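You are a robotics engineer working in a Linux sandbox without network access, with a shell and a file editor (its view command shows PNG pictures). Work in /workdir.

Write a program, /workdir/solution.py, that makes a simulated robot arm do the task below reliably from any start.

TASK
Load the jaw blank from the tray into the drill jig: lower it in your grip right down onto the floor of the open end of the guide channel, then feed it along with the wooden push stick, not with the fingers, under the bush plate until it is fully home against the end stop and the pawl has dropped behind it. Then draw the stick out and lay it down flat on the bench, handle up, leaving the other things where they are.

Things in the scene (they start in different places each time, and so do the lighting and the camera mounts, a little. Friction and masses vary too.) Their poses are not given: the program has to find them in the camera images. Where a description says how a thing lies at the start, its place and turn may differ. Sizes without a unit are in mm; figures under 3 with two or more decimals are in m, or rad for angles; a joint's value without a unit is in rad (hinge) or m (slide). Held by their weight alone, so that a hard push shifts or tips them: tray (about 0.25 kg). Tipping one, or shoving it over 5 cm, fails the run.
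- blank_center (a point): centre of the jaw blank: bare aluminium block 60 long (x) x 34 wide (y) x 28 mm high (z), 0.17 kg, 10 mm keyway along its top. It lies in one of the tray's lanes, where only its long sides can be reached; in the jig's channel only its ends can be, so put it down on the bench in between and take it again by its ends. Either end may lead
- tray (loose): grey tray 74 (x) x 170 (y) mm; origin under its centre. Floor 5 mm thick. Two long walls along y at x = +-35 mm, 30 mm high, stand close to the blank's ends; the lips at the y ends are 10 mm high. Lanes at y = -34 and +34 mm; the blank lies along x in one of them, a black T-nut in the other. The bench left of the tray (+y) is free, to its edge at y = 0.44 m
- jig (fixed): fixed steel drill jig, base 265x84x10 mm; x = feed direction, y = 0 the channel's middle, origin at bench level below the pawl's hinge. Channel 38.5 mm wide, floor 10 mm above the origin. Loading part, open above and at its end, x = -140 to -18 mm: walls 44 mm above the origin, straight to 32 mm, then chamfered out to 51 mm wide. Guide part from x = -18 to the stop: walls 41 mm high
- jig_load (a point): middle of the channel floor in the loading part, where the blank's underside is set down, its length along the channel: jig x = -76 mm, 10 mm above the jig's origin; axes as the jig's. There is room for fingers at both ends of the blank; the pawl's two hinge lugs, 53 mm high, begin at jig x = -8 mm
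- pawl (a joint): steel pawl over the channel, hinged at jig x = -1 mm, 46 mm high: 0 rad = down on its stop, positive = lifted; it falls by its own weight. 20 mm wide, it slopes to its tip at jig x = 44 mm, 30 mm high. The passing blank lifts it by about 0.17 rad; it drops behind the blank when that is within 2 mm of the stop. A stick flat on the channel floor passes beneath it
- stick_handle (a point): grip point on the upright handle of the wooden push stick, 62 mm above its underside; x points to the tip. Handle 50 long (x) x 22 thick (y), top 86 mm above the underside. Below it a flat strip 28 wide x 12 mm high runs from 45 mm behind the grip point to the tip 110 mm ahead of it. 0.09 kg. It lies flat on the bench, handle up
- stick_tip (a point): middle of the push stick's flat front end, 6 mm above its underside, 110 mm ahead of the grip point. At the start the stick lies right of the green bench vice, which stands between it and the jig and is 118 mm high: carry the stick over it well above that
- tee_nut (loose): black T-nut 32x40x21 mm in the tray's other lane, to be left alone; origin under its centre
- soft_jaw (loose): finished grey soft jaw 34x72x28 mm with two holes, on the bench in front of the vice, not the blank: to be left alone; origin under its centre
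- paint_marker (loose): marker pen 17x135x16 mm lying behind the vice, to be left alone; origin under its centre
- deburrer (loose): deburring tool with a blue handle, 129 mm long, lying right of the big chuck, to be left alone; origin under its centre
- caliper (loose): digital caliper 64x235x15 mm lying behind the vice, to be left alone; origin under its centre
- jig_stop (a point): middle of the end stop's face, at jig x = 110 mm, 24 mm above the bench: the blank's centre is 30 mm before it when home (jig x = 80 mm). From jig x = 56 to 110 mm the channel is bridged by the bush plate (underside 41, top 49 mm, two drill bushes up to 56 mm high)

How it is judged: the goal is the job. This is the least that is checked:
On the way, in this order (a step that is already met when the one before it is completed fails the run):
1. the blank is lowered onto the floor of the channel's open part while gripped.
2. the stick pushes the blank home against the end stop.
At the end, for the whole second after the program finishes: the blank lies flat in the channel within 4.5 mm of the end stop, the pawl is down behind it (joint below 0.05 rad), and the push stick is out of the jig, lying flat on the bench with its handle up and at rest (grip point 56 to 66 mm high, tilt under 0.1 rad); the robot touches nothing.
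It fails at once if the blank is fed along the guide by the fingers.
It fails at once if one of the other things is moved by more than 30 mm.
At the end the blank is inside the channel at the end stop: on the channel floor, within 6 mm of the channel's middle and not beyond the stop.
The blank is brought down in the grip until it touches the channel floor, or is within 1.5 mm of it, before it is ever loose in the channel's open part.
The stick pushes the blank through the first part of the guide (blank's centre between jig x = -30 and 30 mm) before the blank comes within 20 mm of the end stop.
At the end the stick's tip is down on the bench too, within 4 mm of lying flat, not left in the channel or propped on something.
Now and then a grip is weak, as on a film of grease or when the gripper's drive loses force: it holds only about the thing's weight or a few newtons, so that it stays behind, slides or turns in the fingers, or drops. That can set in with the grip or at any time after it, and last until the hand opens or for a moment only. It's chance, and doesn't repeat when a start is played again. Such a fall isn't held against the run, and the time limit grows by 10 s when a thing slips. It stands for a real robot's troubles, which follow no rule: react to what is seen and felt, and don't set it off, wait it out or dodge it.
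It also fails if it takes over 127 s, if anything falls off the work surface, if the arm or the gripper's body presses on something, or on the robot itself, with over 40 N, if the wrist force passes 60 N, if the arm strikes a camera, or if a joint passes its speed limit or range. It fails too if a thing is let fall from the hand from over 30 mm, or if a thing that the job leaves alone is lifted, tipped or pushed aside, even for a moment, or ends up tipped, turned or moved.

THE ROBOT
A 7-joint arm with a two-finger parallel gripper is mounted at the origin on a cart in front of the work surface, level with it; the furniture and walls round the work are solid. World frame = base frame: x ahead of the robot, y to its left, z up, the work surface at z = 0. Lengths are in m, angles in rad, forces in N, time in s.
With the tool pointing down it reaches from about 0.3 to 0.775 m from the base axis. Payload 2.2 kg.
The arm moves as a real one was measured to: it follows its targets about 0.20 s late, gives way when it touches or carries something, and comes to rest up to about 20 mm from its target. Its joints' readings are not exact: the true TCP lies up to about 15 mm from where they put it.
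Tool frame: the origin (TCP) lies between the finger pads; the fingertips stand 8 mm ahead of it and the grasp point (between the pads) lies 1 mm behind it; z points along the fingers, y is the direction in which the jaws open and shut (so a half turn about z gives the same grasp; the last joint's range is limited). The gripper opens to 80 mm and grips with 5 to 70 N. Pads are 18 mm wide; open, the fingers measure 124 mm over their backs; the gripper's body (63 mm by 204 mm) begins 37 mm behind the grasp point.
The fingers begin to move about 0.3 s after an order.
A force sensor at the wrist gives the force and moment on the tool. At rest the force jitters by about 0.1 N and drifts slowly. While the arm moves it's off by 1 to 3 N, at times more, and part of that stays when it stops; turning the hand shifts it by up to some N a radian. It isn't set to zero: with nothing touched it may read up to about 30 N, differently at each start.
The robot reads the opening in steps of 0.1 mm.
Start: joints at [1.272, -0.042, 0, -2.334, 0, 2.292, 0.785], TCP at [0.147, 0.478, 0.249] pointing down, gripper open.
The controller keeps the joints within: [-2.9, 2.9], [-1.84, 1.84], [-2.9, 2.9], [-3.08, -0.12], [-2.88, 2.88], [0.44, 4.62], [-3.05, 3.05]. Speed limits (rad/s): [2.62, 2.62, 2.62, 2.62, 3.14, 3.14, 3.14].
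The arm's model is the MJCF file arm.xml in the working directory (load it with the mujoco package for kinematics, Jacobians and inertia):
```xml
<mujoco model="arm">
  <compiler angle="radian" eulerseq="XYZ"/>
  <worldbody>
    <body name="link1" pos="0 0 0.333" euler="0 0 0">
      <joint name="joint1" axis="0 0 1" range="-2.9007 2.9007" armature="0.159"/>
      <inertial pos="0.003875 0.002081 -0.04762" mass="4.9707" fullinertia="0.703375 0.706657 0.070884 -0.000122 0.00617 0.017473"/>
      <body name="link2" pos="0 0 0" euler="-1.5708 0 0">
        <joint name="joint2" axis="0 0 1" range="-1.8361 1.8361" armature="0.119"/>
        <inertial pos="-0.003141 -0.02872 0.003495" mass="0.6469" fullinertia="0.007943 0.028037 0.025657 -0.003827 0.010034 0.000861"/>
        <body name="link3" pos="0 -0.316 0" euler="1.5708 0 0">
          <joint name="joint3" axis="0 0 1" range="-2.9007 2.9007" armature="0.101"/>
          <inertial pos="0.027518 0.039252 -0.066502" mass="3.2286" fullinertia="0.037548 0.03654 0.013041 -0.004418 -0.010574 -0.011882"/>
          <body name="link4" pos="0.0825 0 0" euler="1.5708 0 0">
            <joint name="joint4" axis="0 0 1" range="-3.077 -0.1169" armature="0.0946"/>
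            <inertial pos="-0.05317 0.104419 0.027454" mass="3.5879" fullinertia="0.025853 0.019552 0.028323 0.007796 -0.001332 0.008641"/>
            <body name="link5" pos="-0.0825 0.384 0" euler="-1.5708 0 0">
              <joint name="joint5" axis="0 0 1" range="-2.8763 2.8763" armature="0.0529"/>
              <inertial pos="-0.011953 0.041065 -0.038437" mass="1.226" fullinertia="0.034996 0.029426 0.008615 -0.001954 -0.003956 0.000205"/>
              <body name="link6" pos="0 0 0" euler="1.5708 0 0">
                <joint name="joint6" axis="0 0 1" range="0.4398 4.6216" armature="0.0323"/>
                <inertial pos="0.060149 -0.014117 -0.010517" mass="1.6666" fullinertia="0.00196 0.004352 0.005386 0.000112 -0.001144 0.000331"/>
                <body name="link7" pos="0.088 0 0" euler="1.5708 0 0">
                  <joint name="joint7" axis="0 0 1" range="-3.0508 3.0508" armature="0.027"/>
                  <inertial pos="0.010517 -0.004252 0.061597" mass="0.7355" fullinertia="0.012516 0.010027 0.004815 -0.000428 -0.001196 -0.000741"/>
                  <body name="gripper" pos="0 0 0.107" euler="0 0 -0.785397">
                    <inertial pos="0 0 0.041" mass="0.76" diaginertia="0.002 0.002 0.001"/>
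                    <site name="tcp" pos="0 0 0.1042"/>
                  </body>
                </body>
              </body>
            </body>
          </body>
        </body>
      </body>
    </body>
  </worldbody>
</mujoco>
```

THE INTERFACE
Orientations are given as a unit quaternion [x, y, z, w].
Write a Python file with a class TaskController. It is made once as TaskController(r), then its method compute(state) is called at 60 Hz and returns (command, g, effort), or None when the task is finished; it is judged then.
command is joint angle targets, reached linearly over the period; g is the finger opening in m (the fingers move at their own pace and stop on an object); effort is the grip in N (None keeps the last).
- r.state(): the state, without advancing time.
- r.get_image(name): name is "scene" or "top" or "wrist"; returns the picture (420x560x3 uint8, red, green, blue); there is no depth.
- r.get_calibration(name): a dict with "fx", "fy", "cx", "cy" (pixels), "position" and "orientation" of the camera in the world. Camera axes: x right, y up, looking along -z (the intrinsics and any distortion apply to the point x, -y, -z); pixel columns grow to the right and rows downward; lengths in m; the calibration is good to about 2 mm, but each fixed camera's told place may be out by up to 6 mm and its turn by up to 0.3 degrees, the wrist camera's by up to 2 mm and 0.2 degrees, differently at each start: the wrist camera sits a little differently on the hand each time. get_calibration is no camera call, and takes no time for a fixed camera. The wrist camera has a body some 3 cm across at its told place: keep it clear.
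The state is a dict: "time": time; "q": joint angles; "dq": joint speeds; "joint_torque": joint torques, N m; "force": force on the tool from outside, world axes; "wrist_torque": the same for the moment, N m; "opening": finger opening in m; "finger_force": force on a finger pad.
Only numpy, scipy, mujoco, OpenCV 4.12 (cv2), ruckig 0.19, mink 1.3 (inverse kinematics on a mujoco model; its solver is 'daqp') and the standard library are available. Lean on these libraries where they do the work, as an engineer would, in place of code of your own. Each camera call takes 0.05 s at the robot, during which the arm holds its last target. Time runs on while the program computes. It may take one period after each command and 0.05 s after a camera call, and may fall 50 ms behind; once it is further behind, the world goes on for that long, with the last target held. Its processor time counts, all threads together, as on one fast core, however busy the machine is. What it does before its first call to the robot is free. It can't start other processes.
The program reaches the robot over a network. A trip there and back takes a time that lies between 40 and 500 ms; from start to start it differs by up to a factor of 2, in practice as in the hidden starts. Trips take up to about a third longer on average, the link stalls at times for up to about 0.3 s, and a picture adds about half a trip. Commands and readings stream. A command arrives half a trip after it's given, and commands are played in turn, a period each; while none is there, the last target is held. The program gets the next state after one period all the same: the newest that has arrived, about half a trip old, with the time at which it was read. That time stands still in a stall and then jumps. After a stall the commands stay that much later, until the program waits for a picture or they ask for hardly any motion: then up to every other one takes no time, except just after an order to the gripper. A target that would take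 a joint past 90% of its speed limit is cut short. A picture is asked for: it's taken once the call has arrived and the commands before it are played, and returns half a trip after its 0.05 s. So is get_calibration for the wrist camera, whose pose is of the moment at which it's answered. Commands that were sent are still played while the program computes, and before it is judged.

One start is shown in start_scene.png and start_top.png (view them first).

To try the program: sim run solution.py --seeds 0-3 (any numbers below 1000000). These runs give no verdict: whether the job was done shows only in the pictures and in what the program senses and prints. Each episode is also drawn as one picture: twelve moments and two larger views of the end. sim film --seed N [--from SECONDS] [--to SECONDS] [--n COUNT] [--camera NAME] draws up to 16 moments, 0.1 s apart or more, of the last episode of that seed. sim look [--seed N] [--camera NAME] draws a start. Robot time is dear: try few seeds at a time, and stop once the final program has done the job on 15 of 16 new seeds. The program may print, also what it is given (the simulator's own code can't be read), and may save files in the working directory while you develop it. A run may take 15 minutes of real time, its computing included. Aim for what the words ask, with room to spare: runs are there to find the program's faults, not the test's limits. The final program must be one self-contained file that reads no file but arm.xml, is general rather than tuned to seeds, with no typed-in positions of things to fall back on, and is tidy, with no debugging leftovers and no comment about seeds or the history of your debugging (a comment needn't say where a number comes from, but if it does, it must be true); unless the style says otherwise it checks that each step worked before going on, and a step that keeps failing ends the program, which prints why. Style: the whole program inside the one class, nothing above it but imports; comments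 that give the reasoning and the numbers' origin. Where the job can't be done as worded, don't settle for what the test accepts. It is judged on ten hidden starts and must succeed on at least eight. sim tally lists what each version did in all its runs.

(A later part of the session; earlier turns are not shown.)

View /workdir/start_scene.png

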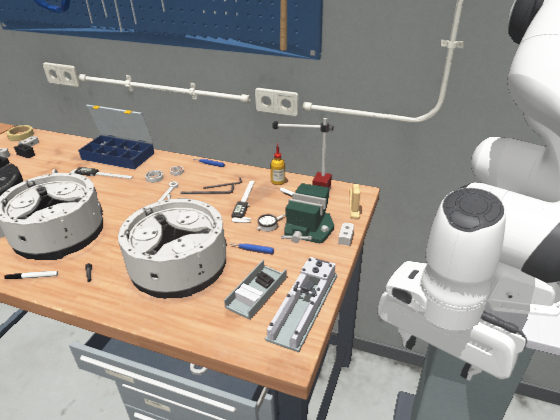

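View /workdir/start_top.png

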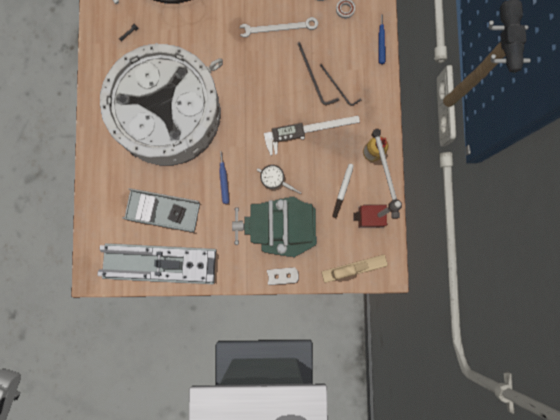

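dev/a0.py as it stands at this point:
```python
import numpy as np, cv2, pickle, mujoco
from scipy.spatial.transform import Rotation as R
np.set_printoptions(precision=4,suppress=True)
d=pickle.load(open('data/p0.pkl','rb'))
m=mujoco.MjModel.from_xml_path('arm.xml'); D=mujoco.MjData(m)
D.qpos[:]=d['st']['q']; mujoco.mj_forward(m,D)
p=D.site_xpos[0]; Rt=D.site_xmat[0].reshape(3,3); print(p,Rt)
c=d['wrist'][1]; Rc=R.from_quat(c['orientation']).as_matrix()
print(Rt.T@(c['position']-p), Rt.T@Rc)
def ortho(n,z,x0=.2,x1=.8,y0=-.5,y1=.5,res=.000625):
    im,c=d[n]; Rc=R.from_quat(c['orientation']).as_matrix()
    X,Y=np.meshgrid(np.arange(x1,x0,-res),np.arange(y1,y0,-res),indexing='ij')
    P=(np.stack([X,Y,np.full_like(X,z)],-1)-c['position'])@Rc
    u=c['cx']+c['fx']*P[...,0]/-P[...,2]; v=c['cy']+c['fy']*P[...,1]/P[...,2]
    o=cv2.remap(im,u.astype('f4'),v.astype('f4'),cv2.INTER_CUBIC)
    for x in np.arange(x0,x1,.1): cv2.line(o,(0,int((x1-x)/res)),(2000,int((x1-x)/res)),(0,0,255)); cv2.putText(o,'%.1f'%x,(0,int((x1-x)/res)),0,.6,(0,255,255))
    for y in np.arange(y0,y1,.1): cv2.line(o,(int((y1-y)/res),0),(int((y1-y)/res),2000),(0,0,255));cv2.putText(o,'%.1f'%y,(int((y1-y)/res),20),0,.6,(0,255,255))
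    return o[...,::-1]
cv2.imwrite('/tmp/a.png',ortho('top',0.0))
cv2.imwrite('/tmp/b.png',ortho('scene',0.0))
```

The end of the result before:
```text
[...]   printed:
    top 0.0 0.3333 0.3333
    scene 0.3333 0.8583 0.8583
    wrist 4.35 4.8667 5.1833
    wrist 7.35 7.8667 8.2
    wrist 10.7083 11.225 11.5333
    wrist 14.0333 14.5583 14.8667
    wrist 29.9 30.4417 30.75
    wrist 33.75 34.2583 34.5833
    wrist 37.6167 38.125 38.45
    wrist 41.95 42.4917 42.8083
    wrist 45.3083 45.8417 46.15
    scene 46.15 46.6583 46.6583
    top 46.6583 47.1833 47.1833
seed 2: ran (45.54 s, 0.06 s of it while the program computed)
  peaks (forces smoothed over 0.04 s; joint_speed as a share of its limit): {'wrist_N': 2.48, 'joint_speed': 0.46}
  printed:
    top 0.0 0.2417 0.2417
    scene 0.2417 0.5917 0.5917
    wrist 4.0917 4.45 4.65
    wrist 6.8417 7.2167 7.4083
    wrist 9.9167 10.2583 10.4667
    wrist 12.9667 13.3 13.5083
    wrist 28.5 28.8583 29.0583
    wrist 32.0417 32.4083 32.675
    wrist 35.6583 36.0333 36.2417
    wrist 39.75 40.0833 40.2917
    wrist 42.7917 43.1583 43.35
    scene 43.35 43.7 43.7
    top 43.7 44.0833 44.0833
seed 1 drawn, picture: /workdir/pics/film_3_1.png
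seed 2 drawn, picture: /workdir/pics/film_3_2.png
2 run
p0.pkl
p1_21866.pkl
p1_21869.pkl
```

```bash
cd /workdir; python -c "import matplotlib" ; cat > dev/a1.py <<'E'
import numpy as np, cv2, pickle, mujoco,glob
from scipy.spatial.transform import Rotation as R
np.set_printoptions(precision=4,suppress=True,linewidth=150)
m=mujoco.MjModel.from_xml_path('arm.xml'); D=mujoco.MjData(m)
def fk(q):
    D.qpos[:]=q; mujoco.mj_forward(m,D); return D.site_xpos[0].copy(),D.site_xmat[0].reshape(3,3).copy()
for k,f in enumerate(sorted(glob.glob('data/p1_*'))):
    log,pics=pickle.load(open(f,'rb'))
    w=[p for p in pics if p[0]=='wrist']
    print(pics[0][2]['position'],w[0][2]['fx'],w[0][2]['cx'],w[0][2]['cy'])
    for n,im,c,st in w:
        p,Rt=fk(st['q']); Rc=R.from_quat(c['orientation']).as_matrix()
        print(p,Rt.T@(c['position']-p), R.from_matrix(Rt.T@Rc).as_rotvec(),st['opening'],st['force'])
    ims=[p[1][...,::-1] for p in w]
    cv2.imwrite(f'/tmp/w{k}.png',np.vstack([np.hstack(ims[i:i+3]) for i in (0,3,6)]))
E
python dev/a1.py
```

View /tmp/w0.png

View /tmp/w1.png

```text
[ 0.3978 -0.0238  1.3952] 346.54753483089405 275.53712054082405 208.14737599837875
[0.5453 0.1964 0.194 ] [ 0.071  -0.0162 -0.0836] [2.0406 2.0419 0.3424] 0.08001 [ -1.1622  -5.8915 -20.3185]
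[0.5445 0.1957 0.0946] [ 0.071  -0.0162 -0.0836] [2.0406 2.0419 0.3424] 0.08001 [ -1.4865  -5.6002 -20.0484]
[0.4241 0.2492 0.191 ] [ 0.071  -0.0162 -0.0836] [2.0406 2.0419 0.3424] 0.050038 [ -1.3966  -5.8016 -20.2549]
[0.4155 0.282  0.0971] [ 0.071  -0.0162 -0.0836] [2.0406 2.0419 0.3424] 0.000508 [ -1.3666  -5.6785 -20.1679]
[0.4195 0.2921 0.1093] [ 0.071  -0.0162 -0.0836] [2.0406 2.0419 0.3424] 0.08001 [ -0.5516  -4.977  -20.486 ]
[0.4181 0.4131 0.1156] [ 0.071  -0.0162 -0.0836] [2.0406 2.0419 0.3424] 0.08001 [ -0.5015  -5.0188 -20.4013]
[0.4228 0.2542 0.2407] [ 0.071  -0.0162 -0.0836] [2.0406 2.0419 0.3424] 0.08001 [ -0.3771  -5.0384 -20.4581]
[ 0.3937 -0.1657  0.2447] [ 0.071  -0.0162 -0.0836] [2.0406 2.0419 0.3424] 0.08001 [ -0.638   -5.1363 -20.3096]
[ 0.3967 -0.1863  0.1568] [ 0.071  -0.0162 -0.0836] [2.0406 2.0419 0.3424] 0.08001 [ -0.4532  -5.2952 -20.0412]
[ 0.4115 -0.0163  1.3664] 346.54753483089405 275.53712054082405 208.14737599837875
[0.5453 0.1964 0.194 ] [ 0.071  -0.0162 -0.0836] [2.0406 2.0419 0.3424] 0.08001 [ -0.5293 -13.0947  -6.0556]
[0.5445 0.1957 0.0946] [ 0.071  -0.0162 -0.0836] [2.0406 2.0419 0.3424] 0.08001 [ -0.1232 -13.147   -6.0236]
[0.4241 0.2492 0.191 ] [ 0.071  -0.0162 -0.0836] [2.0406 2.0419 0.3424] 0.050038 [ -0.0374 -13.3173  -6.0321]
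[0.4155 0.282  0.0971] [ 0.071  -0.0162 -0.0836] [2.0406 2.0419 0.3424] 0.000508 [ -0.4315 -13.2147  -6.1459]
[0.4195 0.2921 0.1093] [ 0.071  -0.0162 -0.0836] [2.0406 2.0419 0.3424] 0.08001 [  2.488  -12.9242  -6.1035]
[0.4183 0.4129 0.1156] [ 0.071  -0.0162 -0.0836] [2.0406 2.0419 0.3424] 0.08001 [  2.6153 -13.0119  -5.8979]
[0.4227 0.2536 0.241 ] [ 0.071  -0.0162 -0.0836] [2.0406 2.0419 0.3424] 0.08001 [  2.7263 -12.9197  -5.9685]
[ 0.3936 -0.1655  0.2447] [ 0.071  -0.0162 -0.0836] [2.0406 2.0419 0.3424] 0.08001 [  2.5993 -12.9394  -6.0357]
[ 0.3967 -0.1862  0.1568] [ 0.071  -0.0162 -0.0836] [2.0406 2.0419 0.3424] 0.08001 [  2.7043 -12.9913  -6.0428]
Traceback (most recent call last):
  File "<string>", line 1, in <module>
    import matplotlib
ModuleNotFoundError: No module named 'matplotlib'
```

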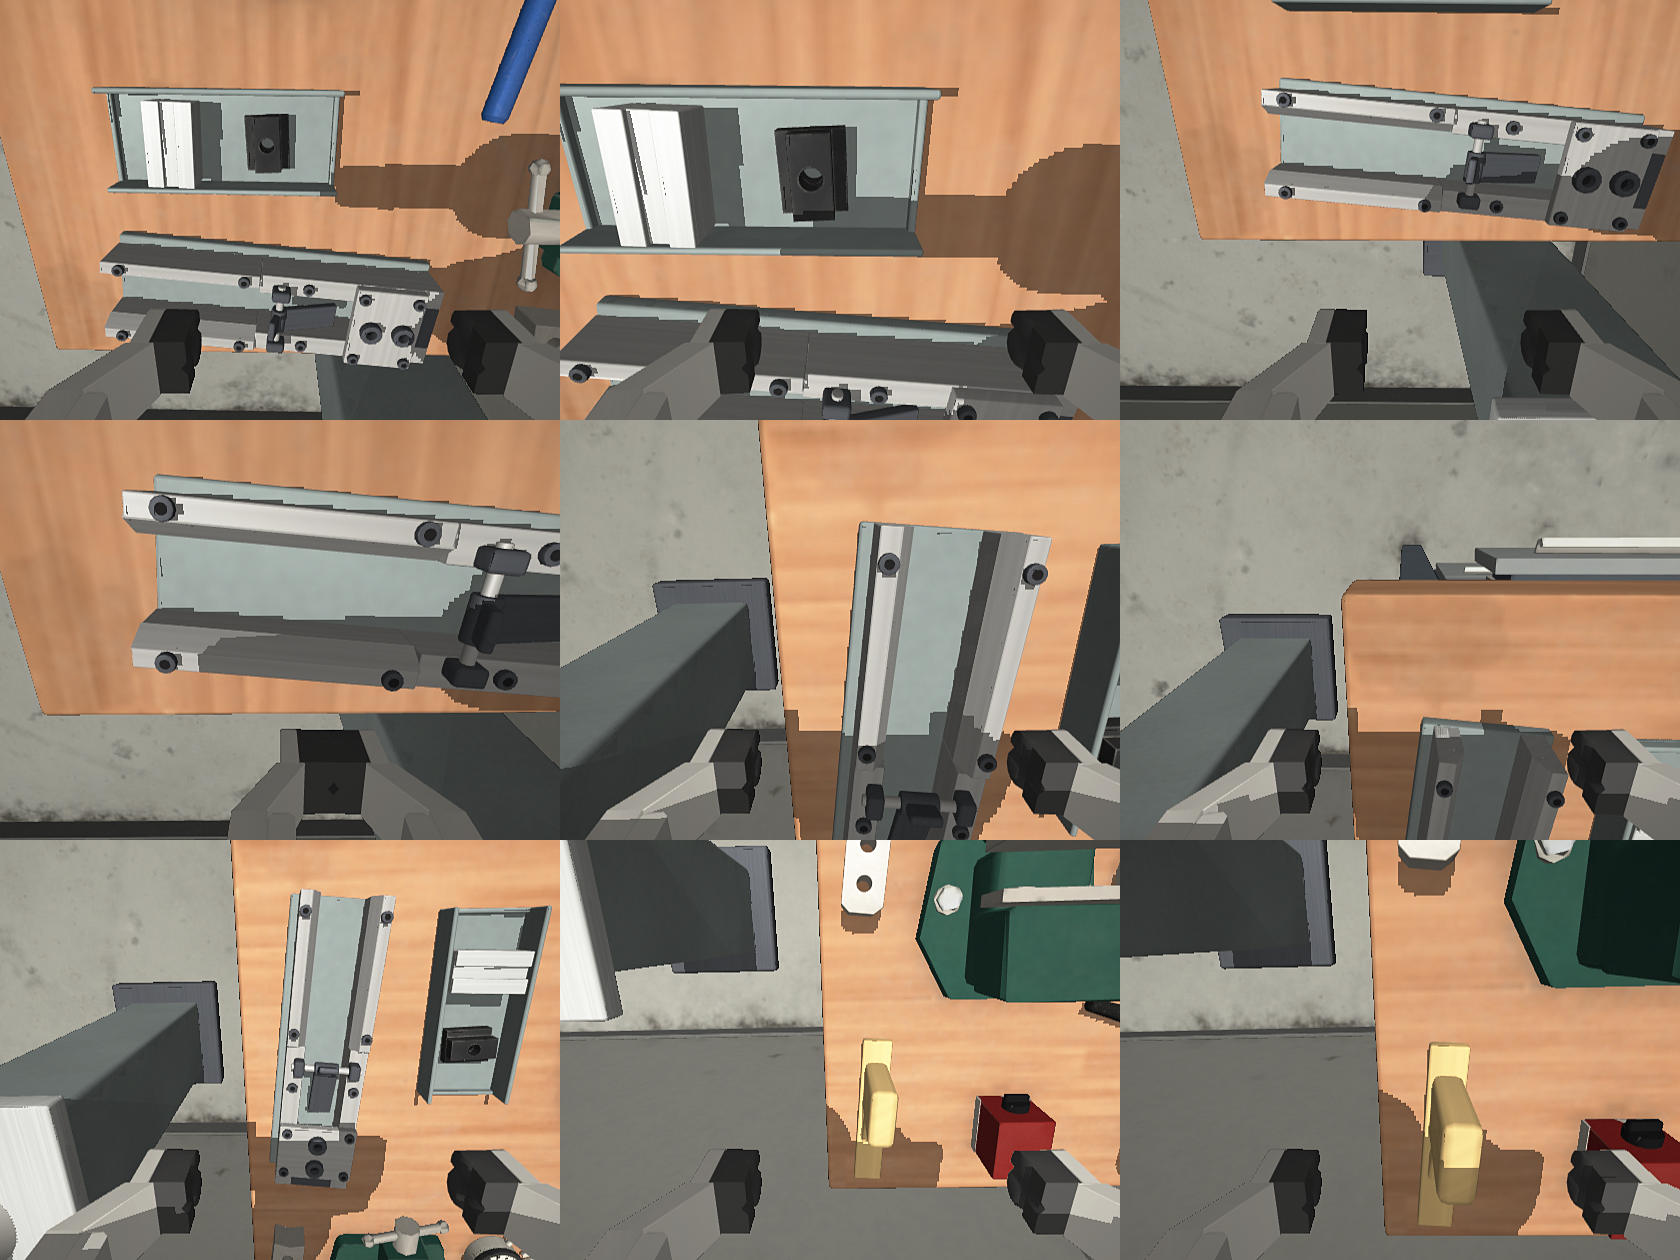

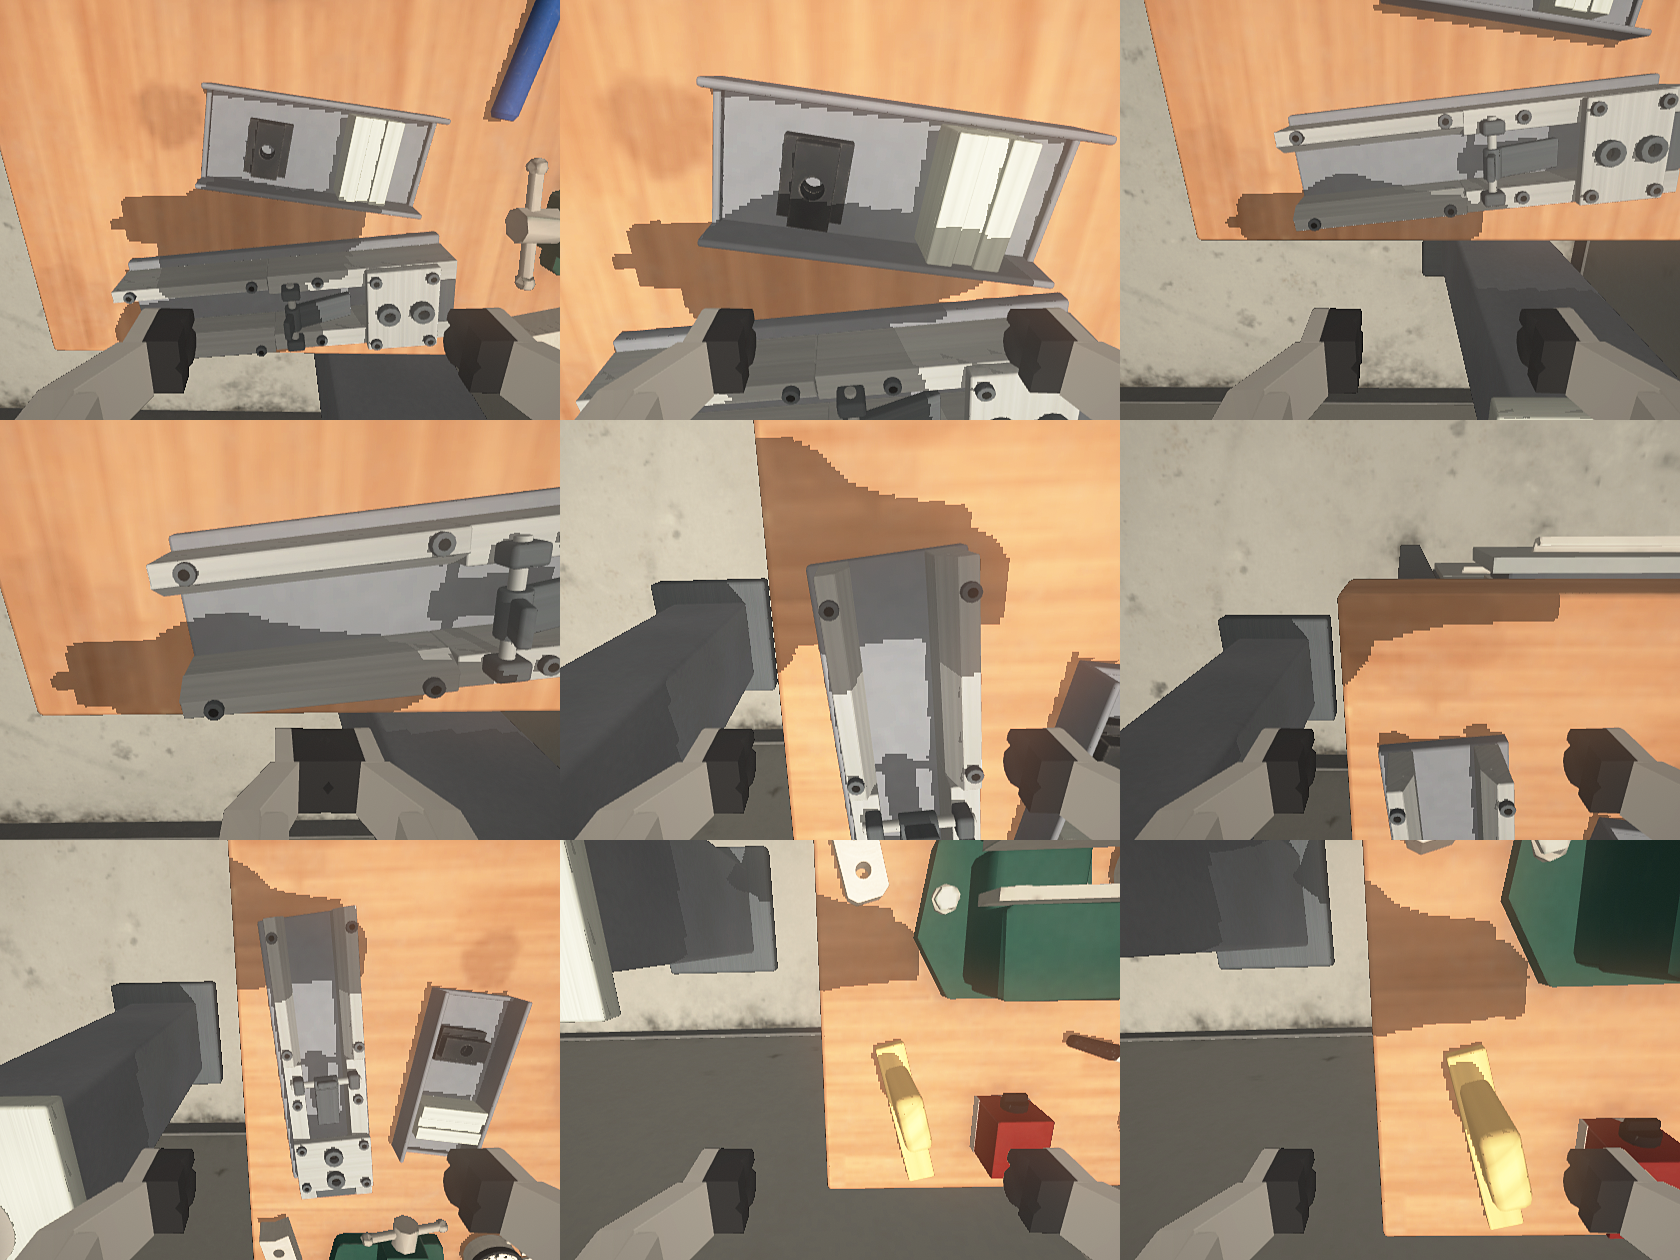

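```bash
cd /workdir; cat > dev/plot.py <<'E'
import numpy as np, cv2
COL=[(255,0,0),(0,150,0),(0,0,255),(200,0,200),(0,160,200),(120,120,0),(0,0,0)]
def plot(panels,fn,W=1600,H=200):
    out=[]
    for name,t,Y in panels:
        Y=np.array(Y,float); Y=Y.reshape(len(t),-1); im=np.full((H,W,3),255,np.uint8); t=np.array(t)
        lo,hi=np.nanmin(Y),np.nanmax(Y)+1e-9
        X=lambda t_:60+(t_-t[0])/(t[-1]-t[0])*(W-70); V=lambda y:H-15-(y-lo)/(hi-lo)*(H-30)
        for y in np.linspace(lo,hi,5): cv2.line(im,(60,int(V(y))),(W,int(V(y))),(225,)*3); cv2.putText(im,'%.3g'%y,(0,int(V(y))),0,.4,(0,0,0))
        if lo<0<hi: cv2.line(im,(60,int(V(0))),(W,int(V(0))),(150,)*3)
        for x in np.arange(np.ceil(t[0]),t[-1],max(1,int((t[-1]-t[0])/30))): cv2.line(im,(int(X(x)),0),(int(X(x)),H),(225,)*3); cv2.putText(im,'%d'%x,(int(X(x)),H-3),0,.4,(0,0,0))
        for j in range(Y.shape[1]): cv2.polylines(im,[np.c_[X(t),V(Y[:,j])].astype('i4')],False,COL[j%7],1,cv2.LINE_AA)
        cv2.putText(im,name,(70,14),0,.5,(0,0,0)); out.append(im)
    cv2.imwrite(fn,np.vstack(out))
E
cat > dev/a2.py <<'E'
import numpy as np, cv2, pickle, mujoco,glob
from plot import plot
from scipy.spatial.transform import Rotation as R
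np.set_printoptions(precision=4,suppress=True,linewidth=150)
m=mujoco.MjModel.from_xml_path('arm.xml'); D=mujoco.MjData(m)
def fk(q):
    D.qpos[:]=q; mujoco.mj_forward(m,D); return D.site_xpos[0].copy(),D.site_xmat[0].reshape(3,3).copy(),D.qfrc_bias.copy()
f=sorted(glob.glob('data/p1_*'))[1]
log,pics=pickle.load(open(f,'rb'))
t=np.array([l[0]['time'] for l in log]); q=np.array([l[0]['q'] for l in log]); c=np.array([l[1] for l in log]); tau=np.array([l[0]['joint_torque'] for l in log])
F=np.array([l[0]['force'] for l in log]);dq=np.array([l[0]['dq'] for l in log])
P=np.array([fk(x)[0] for x in q]); C=np.array([fk(x)[0] for x in c]); G=np.array([fk(x)[2] for x in q])
k=np.arange(len(t))/60
s=(k>10)&(k<24)
plot([('q-c',k,np.clip(q-c,-.04,.04)),('tau-g',k,tau-G),('F',k,F-F[0]),('t-k',k,t-k),('P',k[s],P[s]-C[s][0]),('C',k[s],C[s]-C[s][0]),('q-c',k[s],np.clip(q-c,-.03,.03)[s]),('dq',k[s],np.clip(dq,-.1,.1)[s])],'/tmp/a.png')
# at rest
for i in range(1,len(t)-1):
    if np.abs(c[i+1]-c[i]).max()>1e-9 and np.abs(c[i]-c[i-20]).max()<1e-9 and i>20: print(i/60,(c[i]-q[i])*1000,(tau-G)[i],(P-C)[i]*1000)
E
python dev/a2.py
```

View /tmp/a.png

```text
3.4833333333333334 [ -7.9213   5.2741  10.7814  26.3699  -0.0094 -22.3396  16.7459] [-0.1643 -1.1632  0.7967  2.2168  0.2884 -0.0746  0.3921] [-4.6723 -3.6486 -6.0481]
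5.683333333333334 [-7.9228 -3.708  10.7825  5.2885 -0.0134 14.9931 16.1476] [-0.2647 -1.806   0.7239  1.6059  0.2064  1.0429  0.4689] [-5.4789 -4.2787 -5.3765]
8.183333333333334 [  7.1939 -28.9911  -1.4059 -10.685   -0.0114 -10.8226  18.6102] [ 0.5906 -2.5473  0.2786  0.571   0.1148 -0.0738  0.436 ] [ 4.1267 -0.8466 -9.0131]
10.683333333333334 [ 9.5338  4.7441 -1.4044 12.1027 -0.016  14.659  19.8857] [ 0.9077 -0.9886  0.6744  1.8386  0.1606  1.046   0.3664] [-4.4921 -7.9833 -2.9341]
12.683333333333334 [-2.4477  5.6207 -0.7356 20.2459 -0.0131 -8.9428 -1.6917] [-0.4647 -0.915  -0.3838  1.8067 -0.0246  0.1817  0.0522] [-6.8413 -2.4842 -3.2579]
14.683333333333334 [  9.231  -29.5893  -0.7342 -21.5466  -0.0157  14.6587  19.8784] [ 1.0623 -2.8376  0.668   0.3257  0.0938  0.7997  0.4306] [ 3.2021 -3.0236 -9.1108]
16.683333333333334 [ 8.9752 -5.3551 -0.7338 10.1014 -0.0138 -1.7962 20.0848] [ 1.0876 -1.6743  0.8078  1.8551  0.0394  0.5115  0.3119] [-2.3689 -6.9884 -6.0759]
18.683333333333334 [ -3.3146 -29.5878  -0.5696 -21.6276  -0.0166  14.6592 -11.5043] [-0.4414 -2.8079 -0.258   0.2883 -0.0175  0.7998 -0.2354] [-0.3442  2.2112 -9.0831]
20.683333333333334 [ -3.3187 -33.5045  -0.5714 -15.6613  -0.0127 -14.8565 -11.5087] [-0.4313 -2.8399 -0.3684  0.3934 -0.0864 -0.1868 -0.228 ] [  1.8901   3.7644 -10.3569]
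22.683333333333334 [ -3.3099  -2.5829  -0.5695  -3.0592  -0.0165  23.98   -11.5019] [-0.4694 -0.875  -0.2639  0.7509 -0.1032  1.1452 -0.2873] [-4.5285 -0.7076 -2.329 ]
25.683333333333334 [ -3.3029 -27.9737  -0.5705  -5.0038  -0.0122 -20.9399 -16.6073] [-0.2956 -2.852  -0.1814  1.1062 -0.2066 -0.2693 -0.2708] [ -0.456    2.1204 -10.6964]
28.683333333333334 [  7.0645   5.9649  -0.5875  25.6387  -0.0108 -21.5664  19.0456] [ 1.0576 -1.0332  0.7991  1.9959  0.1346 -0.2797  0.3843] [-1.7003 -7.0524 -4.4389]
31.683333333333334 [ -5.7193 -29.2092   2.2792  -9.8966  -0.0099 -12.7226 -16.2467] [-0.3514 -2.763  -0.0409  0.7615 -0.2735 -0.1936 -0.3242] [ 2.7089  3.5993 -8.9971]
35.18333333333333 [-11.9352   6.5379   8.9195  18.5583  -0.0122   2.6553 -16.2574] [-0.5078 -0.8628  0.3675  2.3123 -0.1817  0.879  -0.384 ] [-6.4265  4.4512 -5.2905]
```

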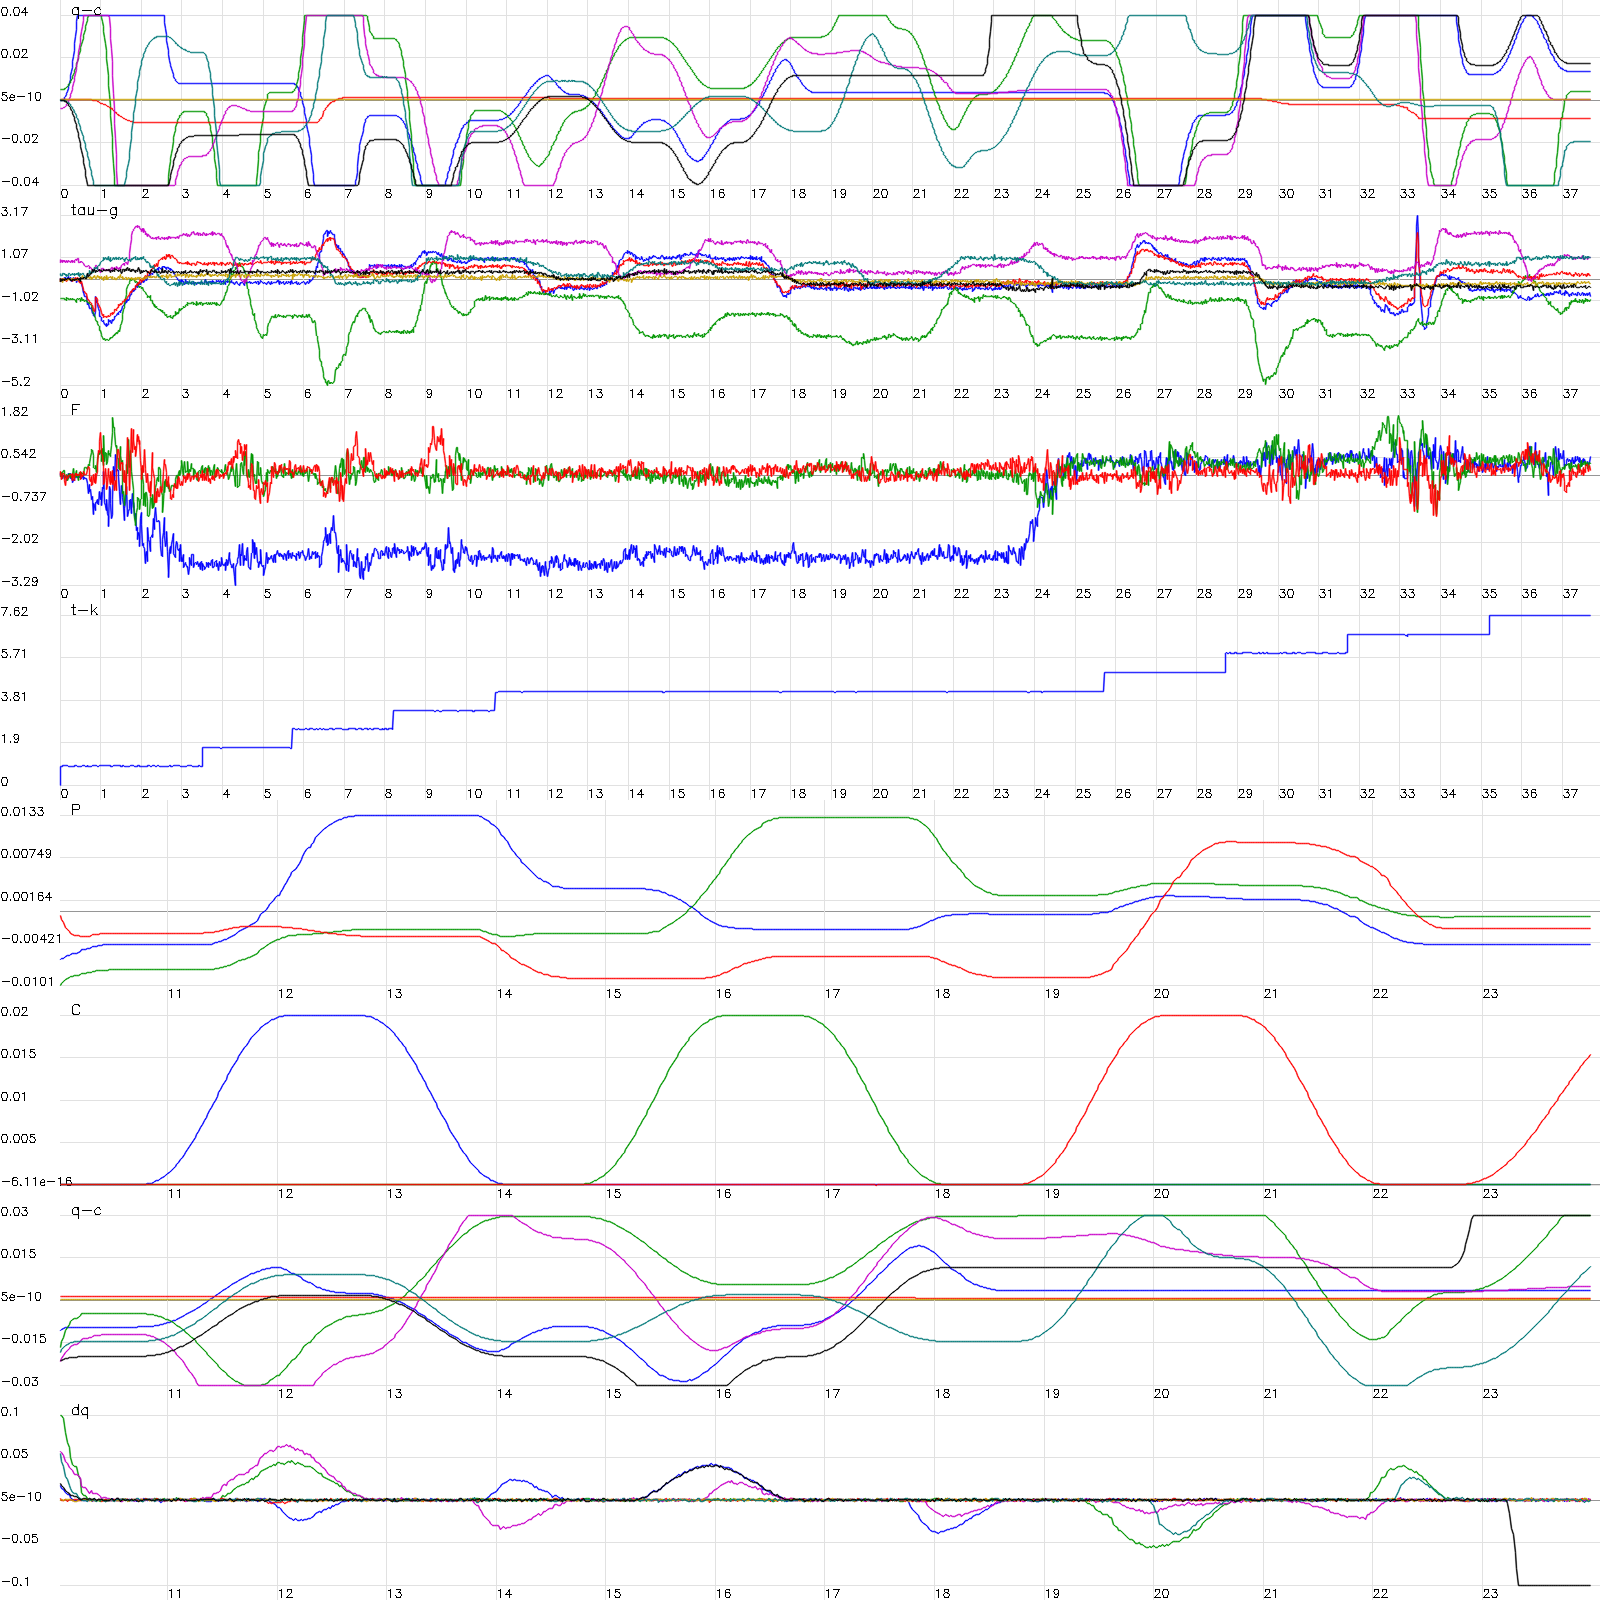

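```bash
cd /workdir; cat > dev/a3.py <<'E'
import numpy as np, cv2, pickle, mujoco,glob
from plot import plot
from scipy.signal import savgol_filter
np.set_printoptions(precision=3,suppress=True,linewidth=170)
m=mujoco.MjModel.from_xml_path('arm.xml'); D=mujoco.MjData(m)
for f in sorted(glob.glob('data/p1_*')):
  log,pics=pickle.load(open(f,'rb'))
  t=np.array([l[0]['time'] for l in log]); q=np.array([l[0]['q'] for l in log]); c=np.array([l[1] for l in log]); tau=np.array([l[0]['joint_torque'] for l in log])
  dq=np.array([l[0]['dq'] for l in log]); ddq=savgol_filter(dq,9,2,deriv=1,delta=1/60,axis=0)
  Js=[];G=[];Ma=[];JF=[]
  for x,v,a in zip(q,dq,ddq):
    D.qpos[:]=x;D.qvel[:]=v; mujoco.mj_forward(m,D); J=np.zeros((6,7)); mujoco.mj_jacSite(m,D,J[:3],J[3:],0); Js.append(J); G.append(D.qfrc_bias.copy())
    J=np.zeros((6,7)); mujoco.mj_jacBody(m,D,J[:3],J[3:],8); JF.append(J)
    r=np.zeros(7); mujoco.mj_mulM(m,D,r,a); Ma.append(r)
  Js=np.array(Js);G=np.array(G);Ma=np.array(Ma);JF=np.array(JF)
  for nm,JJ in (('tcp',Js),('flange',JF)):
   best=None
   for d in range(5,30):
    e=np.roll(c,d,0)-q; A=[];
    Jp=np.einsum('nij,nik->njk',JJ[:,:3],JJ[:,:3]); Jr=np.einsum('nij,nik->njk',JJ[:,3:],JJ[:,3:])
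    cols=[e*np.eye(7)[j] for j in range(7)]+[np.einsum('njk,nk->nj',X,e) for X in (Jp,Jr)]+[-dq*np.eye(7)[j] for j in range(7)]+[-np.einsum('njk,nk->nj',X,dq) for X in (Jp,Jr)]+[np.ones_like(e)*np.eye(7)[j] for j in range(7)]
    A=np.stack(cols,-1)[40:].reshape(-1,len(cols)); y=(tau-G)[40:].ravel()
    w=np.ones_like(y)
    for it in range(5):
        x=np.linalg.lstsq(A*w[:,None],y*w,rcond=None)[0]; r=A@x-y; w=1/np.sqrt(1+(r/.1)**2)
    s=np.mean(np.abs(r))
    if best is None or s<best[0]: best=(s,d,x,r.reshape(-1,7))
   s,d,x,r=best; print(nm,s,d,'\nK',x[:9],'\nD',x[9:18],'\nb',x[18:])
  fr=tau-G-Ma
  for j in range(7):
    s=np.abs(dq[:,j])>.01
    if s.sum()>10: 
        A=np.c_[np.sign(dq[s,j]),dq[s,j],np.ones(s.sum())]; x=np.linalg.lstsq(A,fr[s,j],rcond=None)[0]; print(j,x,np.std(A@x-fr[s,j]))
k=np.arange(len(t))/60
plot([('res',k[40:],np.clip(r,-1,1))]+[('fr%d'%j,k,np.c_[fr[:,j],np.clip(dq[:,j]*20,-1,1)]) for j in range(7)],'/tmp/a.png')
E
python dev/a3.py
```

View /tmp/a.png

```text
tcp 0.19145381016131718 16 
K [  10.959   42.687   47.291   26.585 4924.139   27.923   17.18   240.178    3.648] 
D [ 3.095  9.04  -4.599  8.438 -5.871  4.237  2.997 25.664  0.551] 
b [-0.154 -0.365  0.048  0.241  0.059  0.104 -0.009]
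flange 0.17529654156812552 16 
K [  -8.38    30.077   49.848   27.378 -556.636   26.009   12.135  336.762   11.189] 
D [ 0.046  7.531  5.987  7.801 -6.334  3.288  2.144 38.809  1.828] 
b [-0.181 -0.166  0.05   0.041 -0.015  0.033 -0.004]
0 [0.854 0.385 0.267] 0.21604616958674835
1 [ 1.006  0.531 -1.923] 0.19081396920847424
2 [  1.308 -18.789   0.312] 0.31263469052779835
3 [0.747 0.143 1.284] 0.17302985174640317
5 [ 0.619 -0.052  0.418] 0.05335820149521864
6 [0.368 0.042 0.007] 0.055399246319269
tcp 0.13479980526577626 24 
K [  48.865   42.792   43.536   24.532 3999.71    27.27    17.124  276.491    4.141] 
D [ 8.886  8.613 -3.88   7.691 -0.101  3.975  2.581 28.932  0.569] 
b [ 0.036 -0.218  0.069  0.114  0.043  0.057 -0.012]
flange 0.10937202397293523 25 
K [   41.213    29.506    49.274    26.056 -1954.188    25.786    10.991   382.907    13.102] 
D [ 7.214  6.844  0.606  6.865  1.286  2.681  1.53  37.745  1.795] 
b [ 0.011  0.008  0.053 -0.107 -0.048 -0.029 -0.011]
0 [0.849 0.363 0.26 ] 0.14853358350825965
1 [ 1.01   0.498 -1.924] 0.19937911042291714
2 [  1.219 -15.18    0.318] 0.21365294732475953
3 [0.748 0.084 1.275] 0.17344778265732513
5 [0.609 0.055 0.416] 0.05570471321016427
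6 [0.365 0.052 0.006] 0.05950401685151758
```

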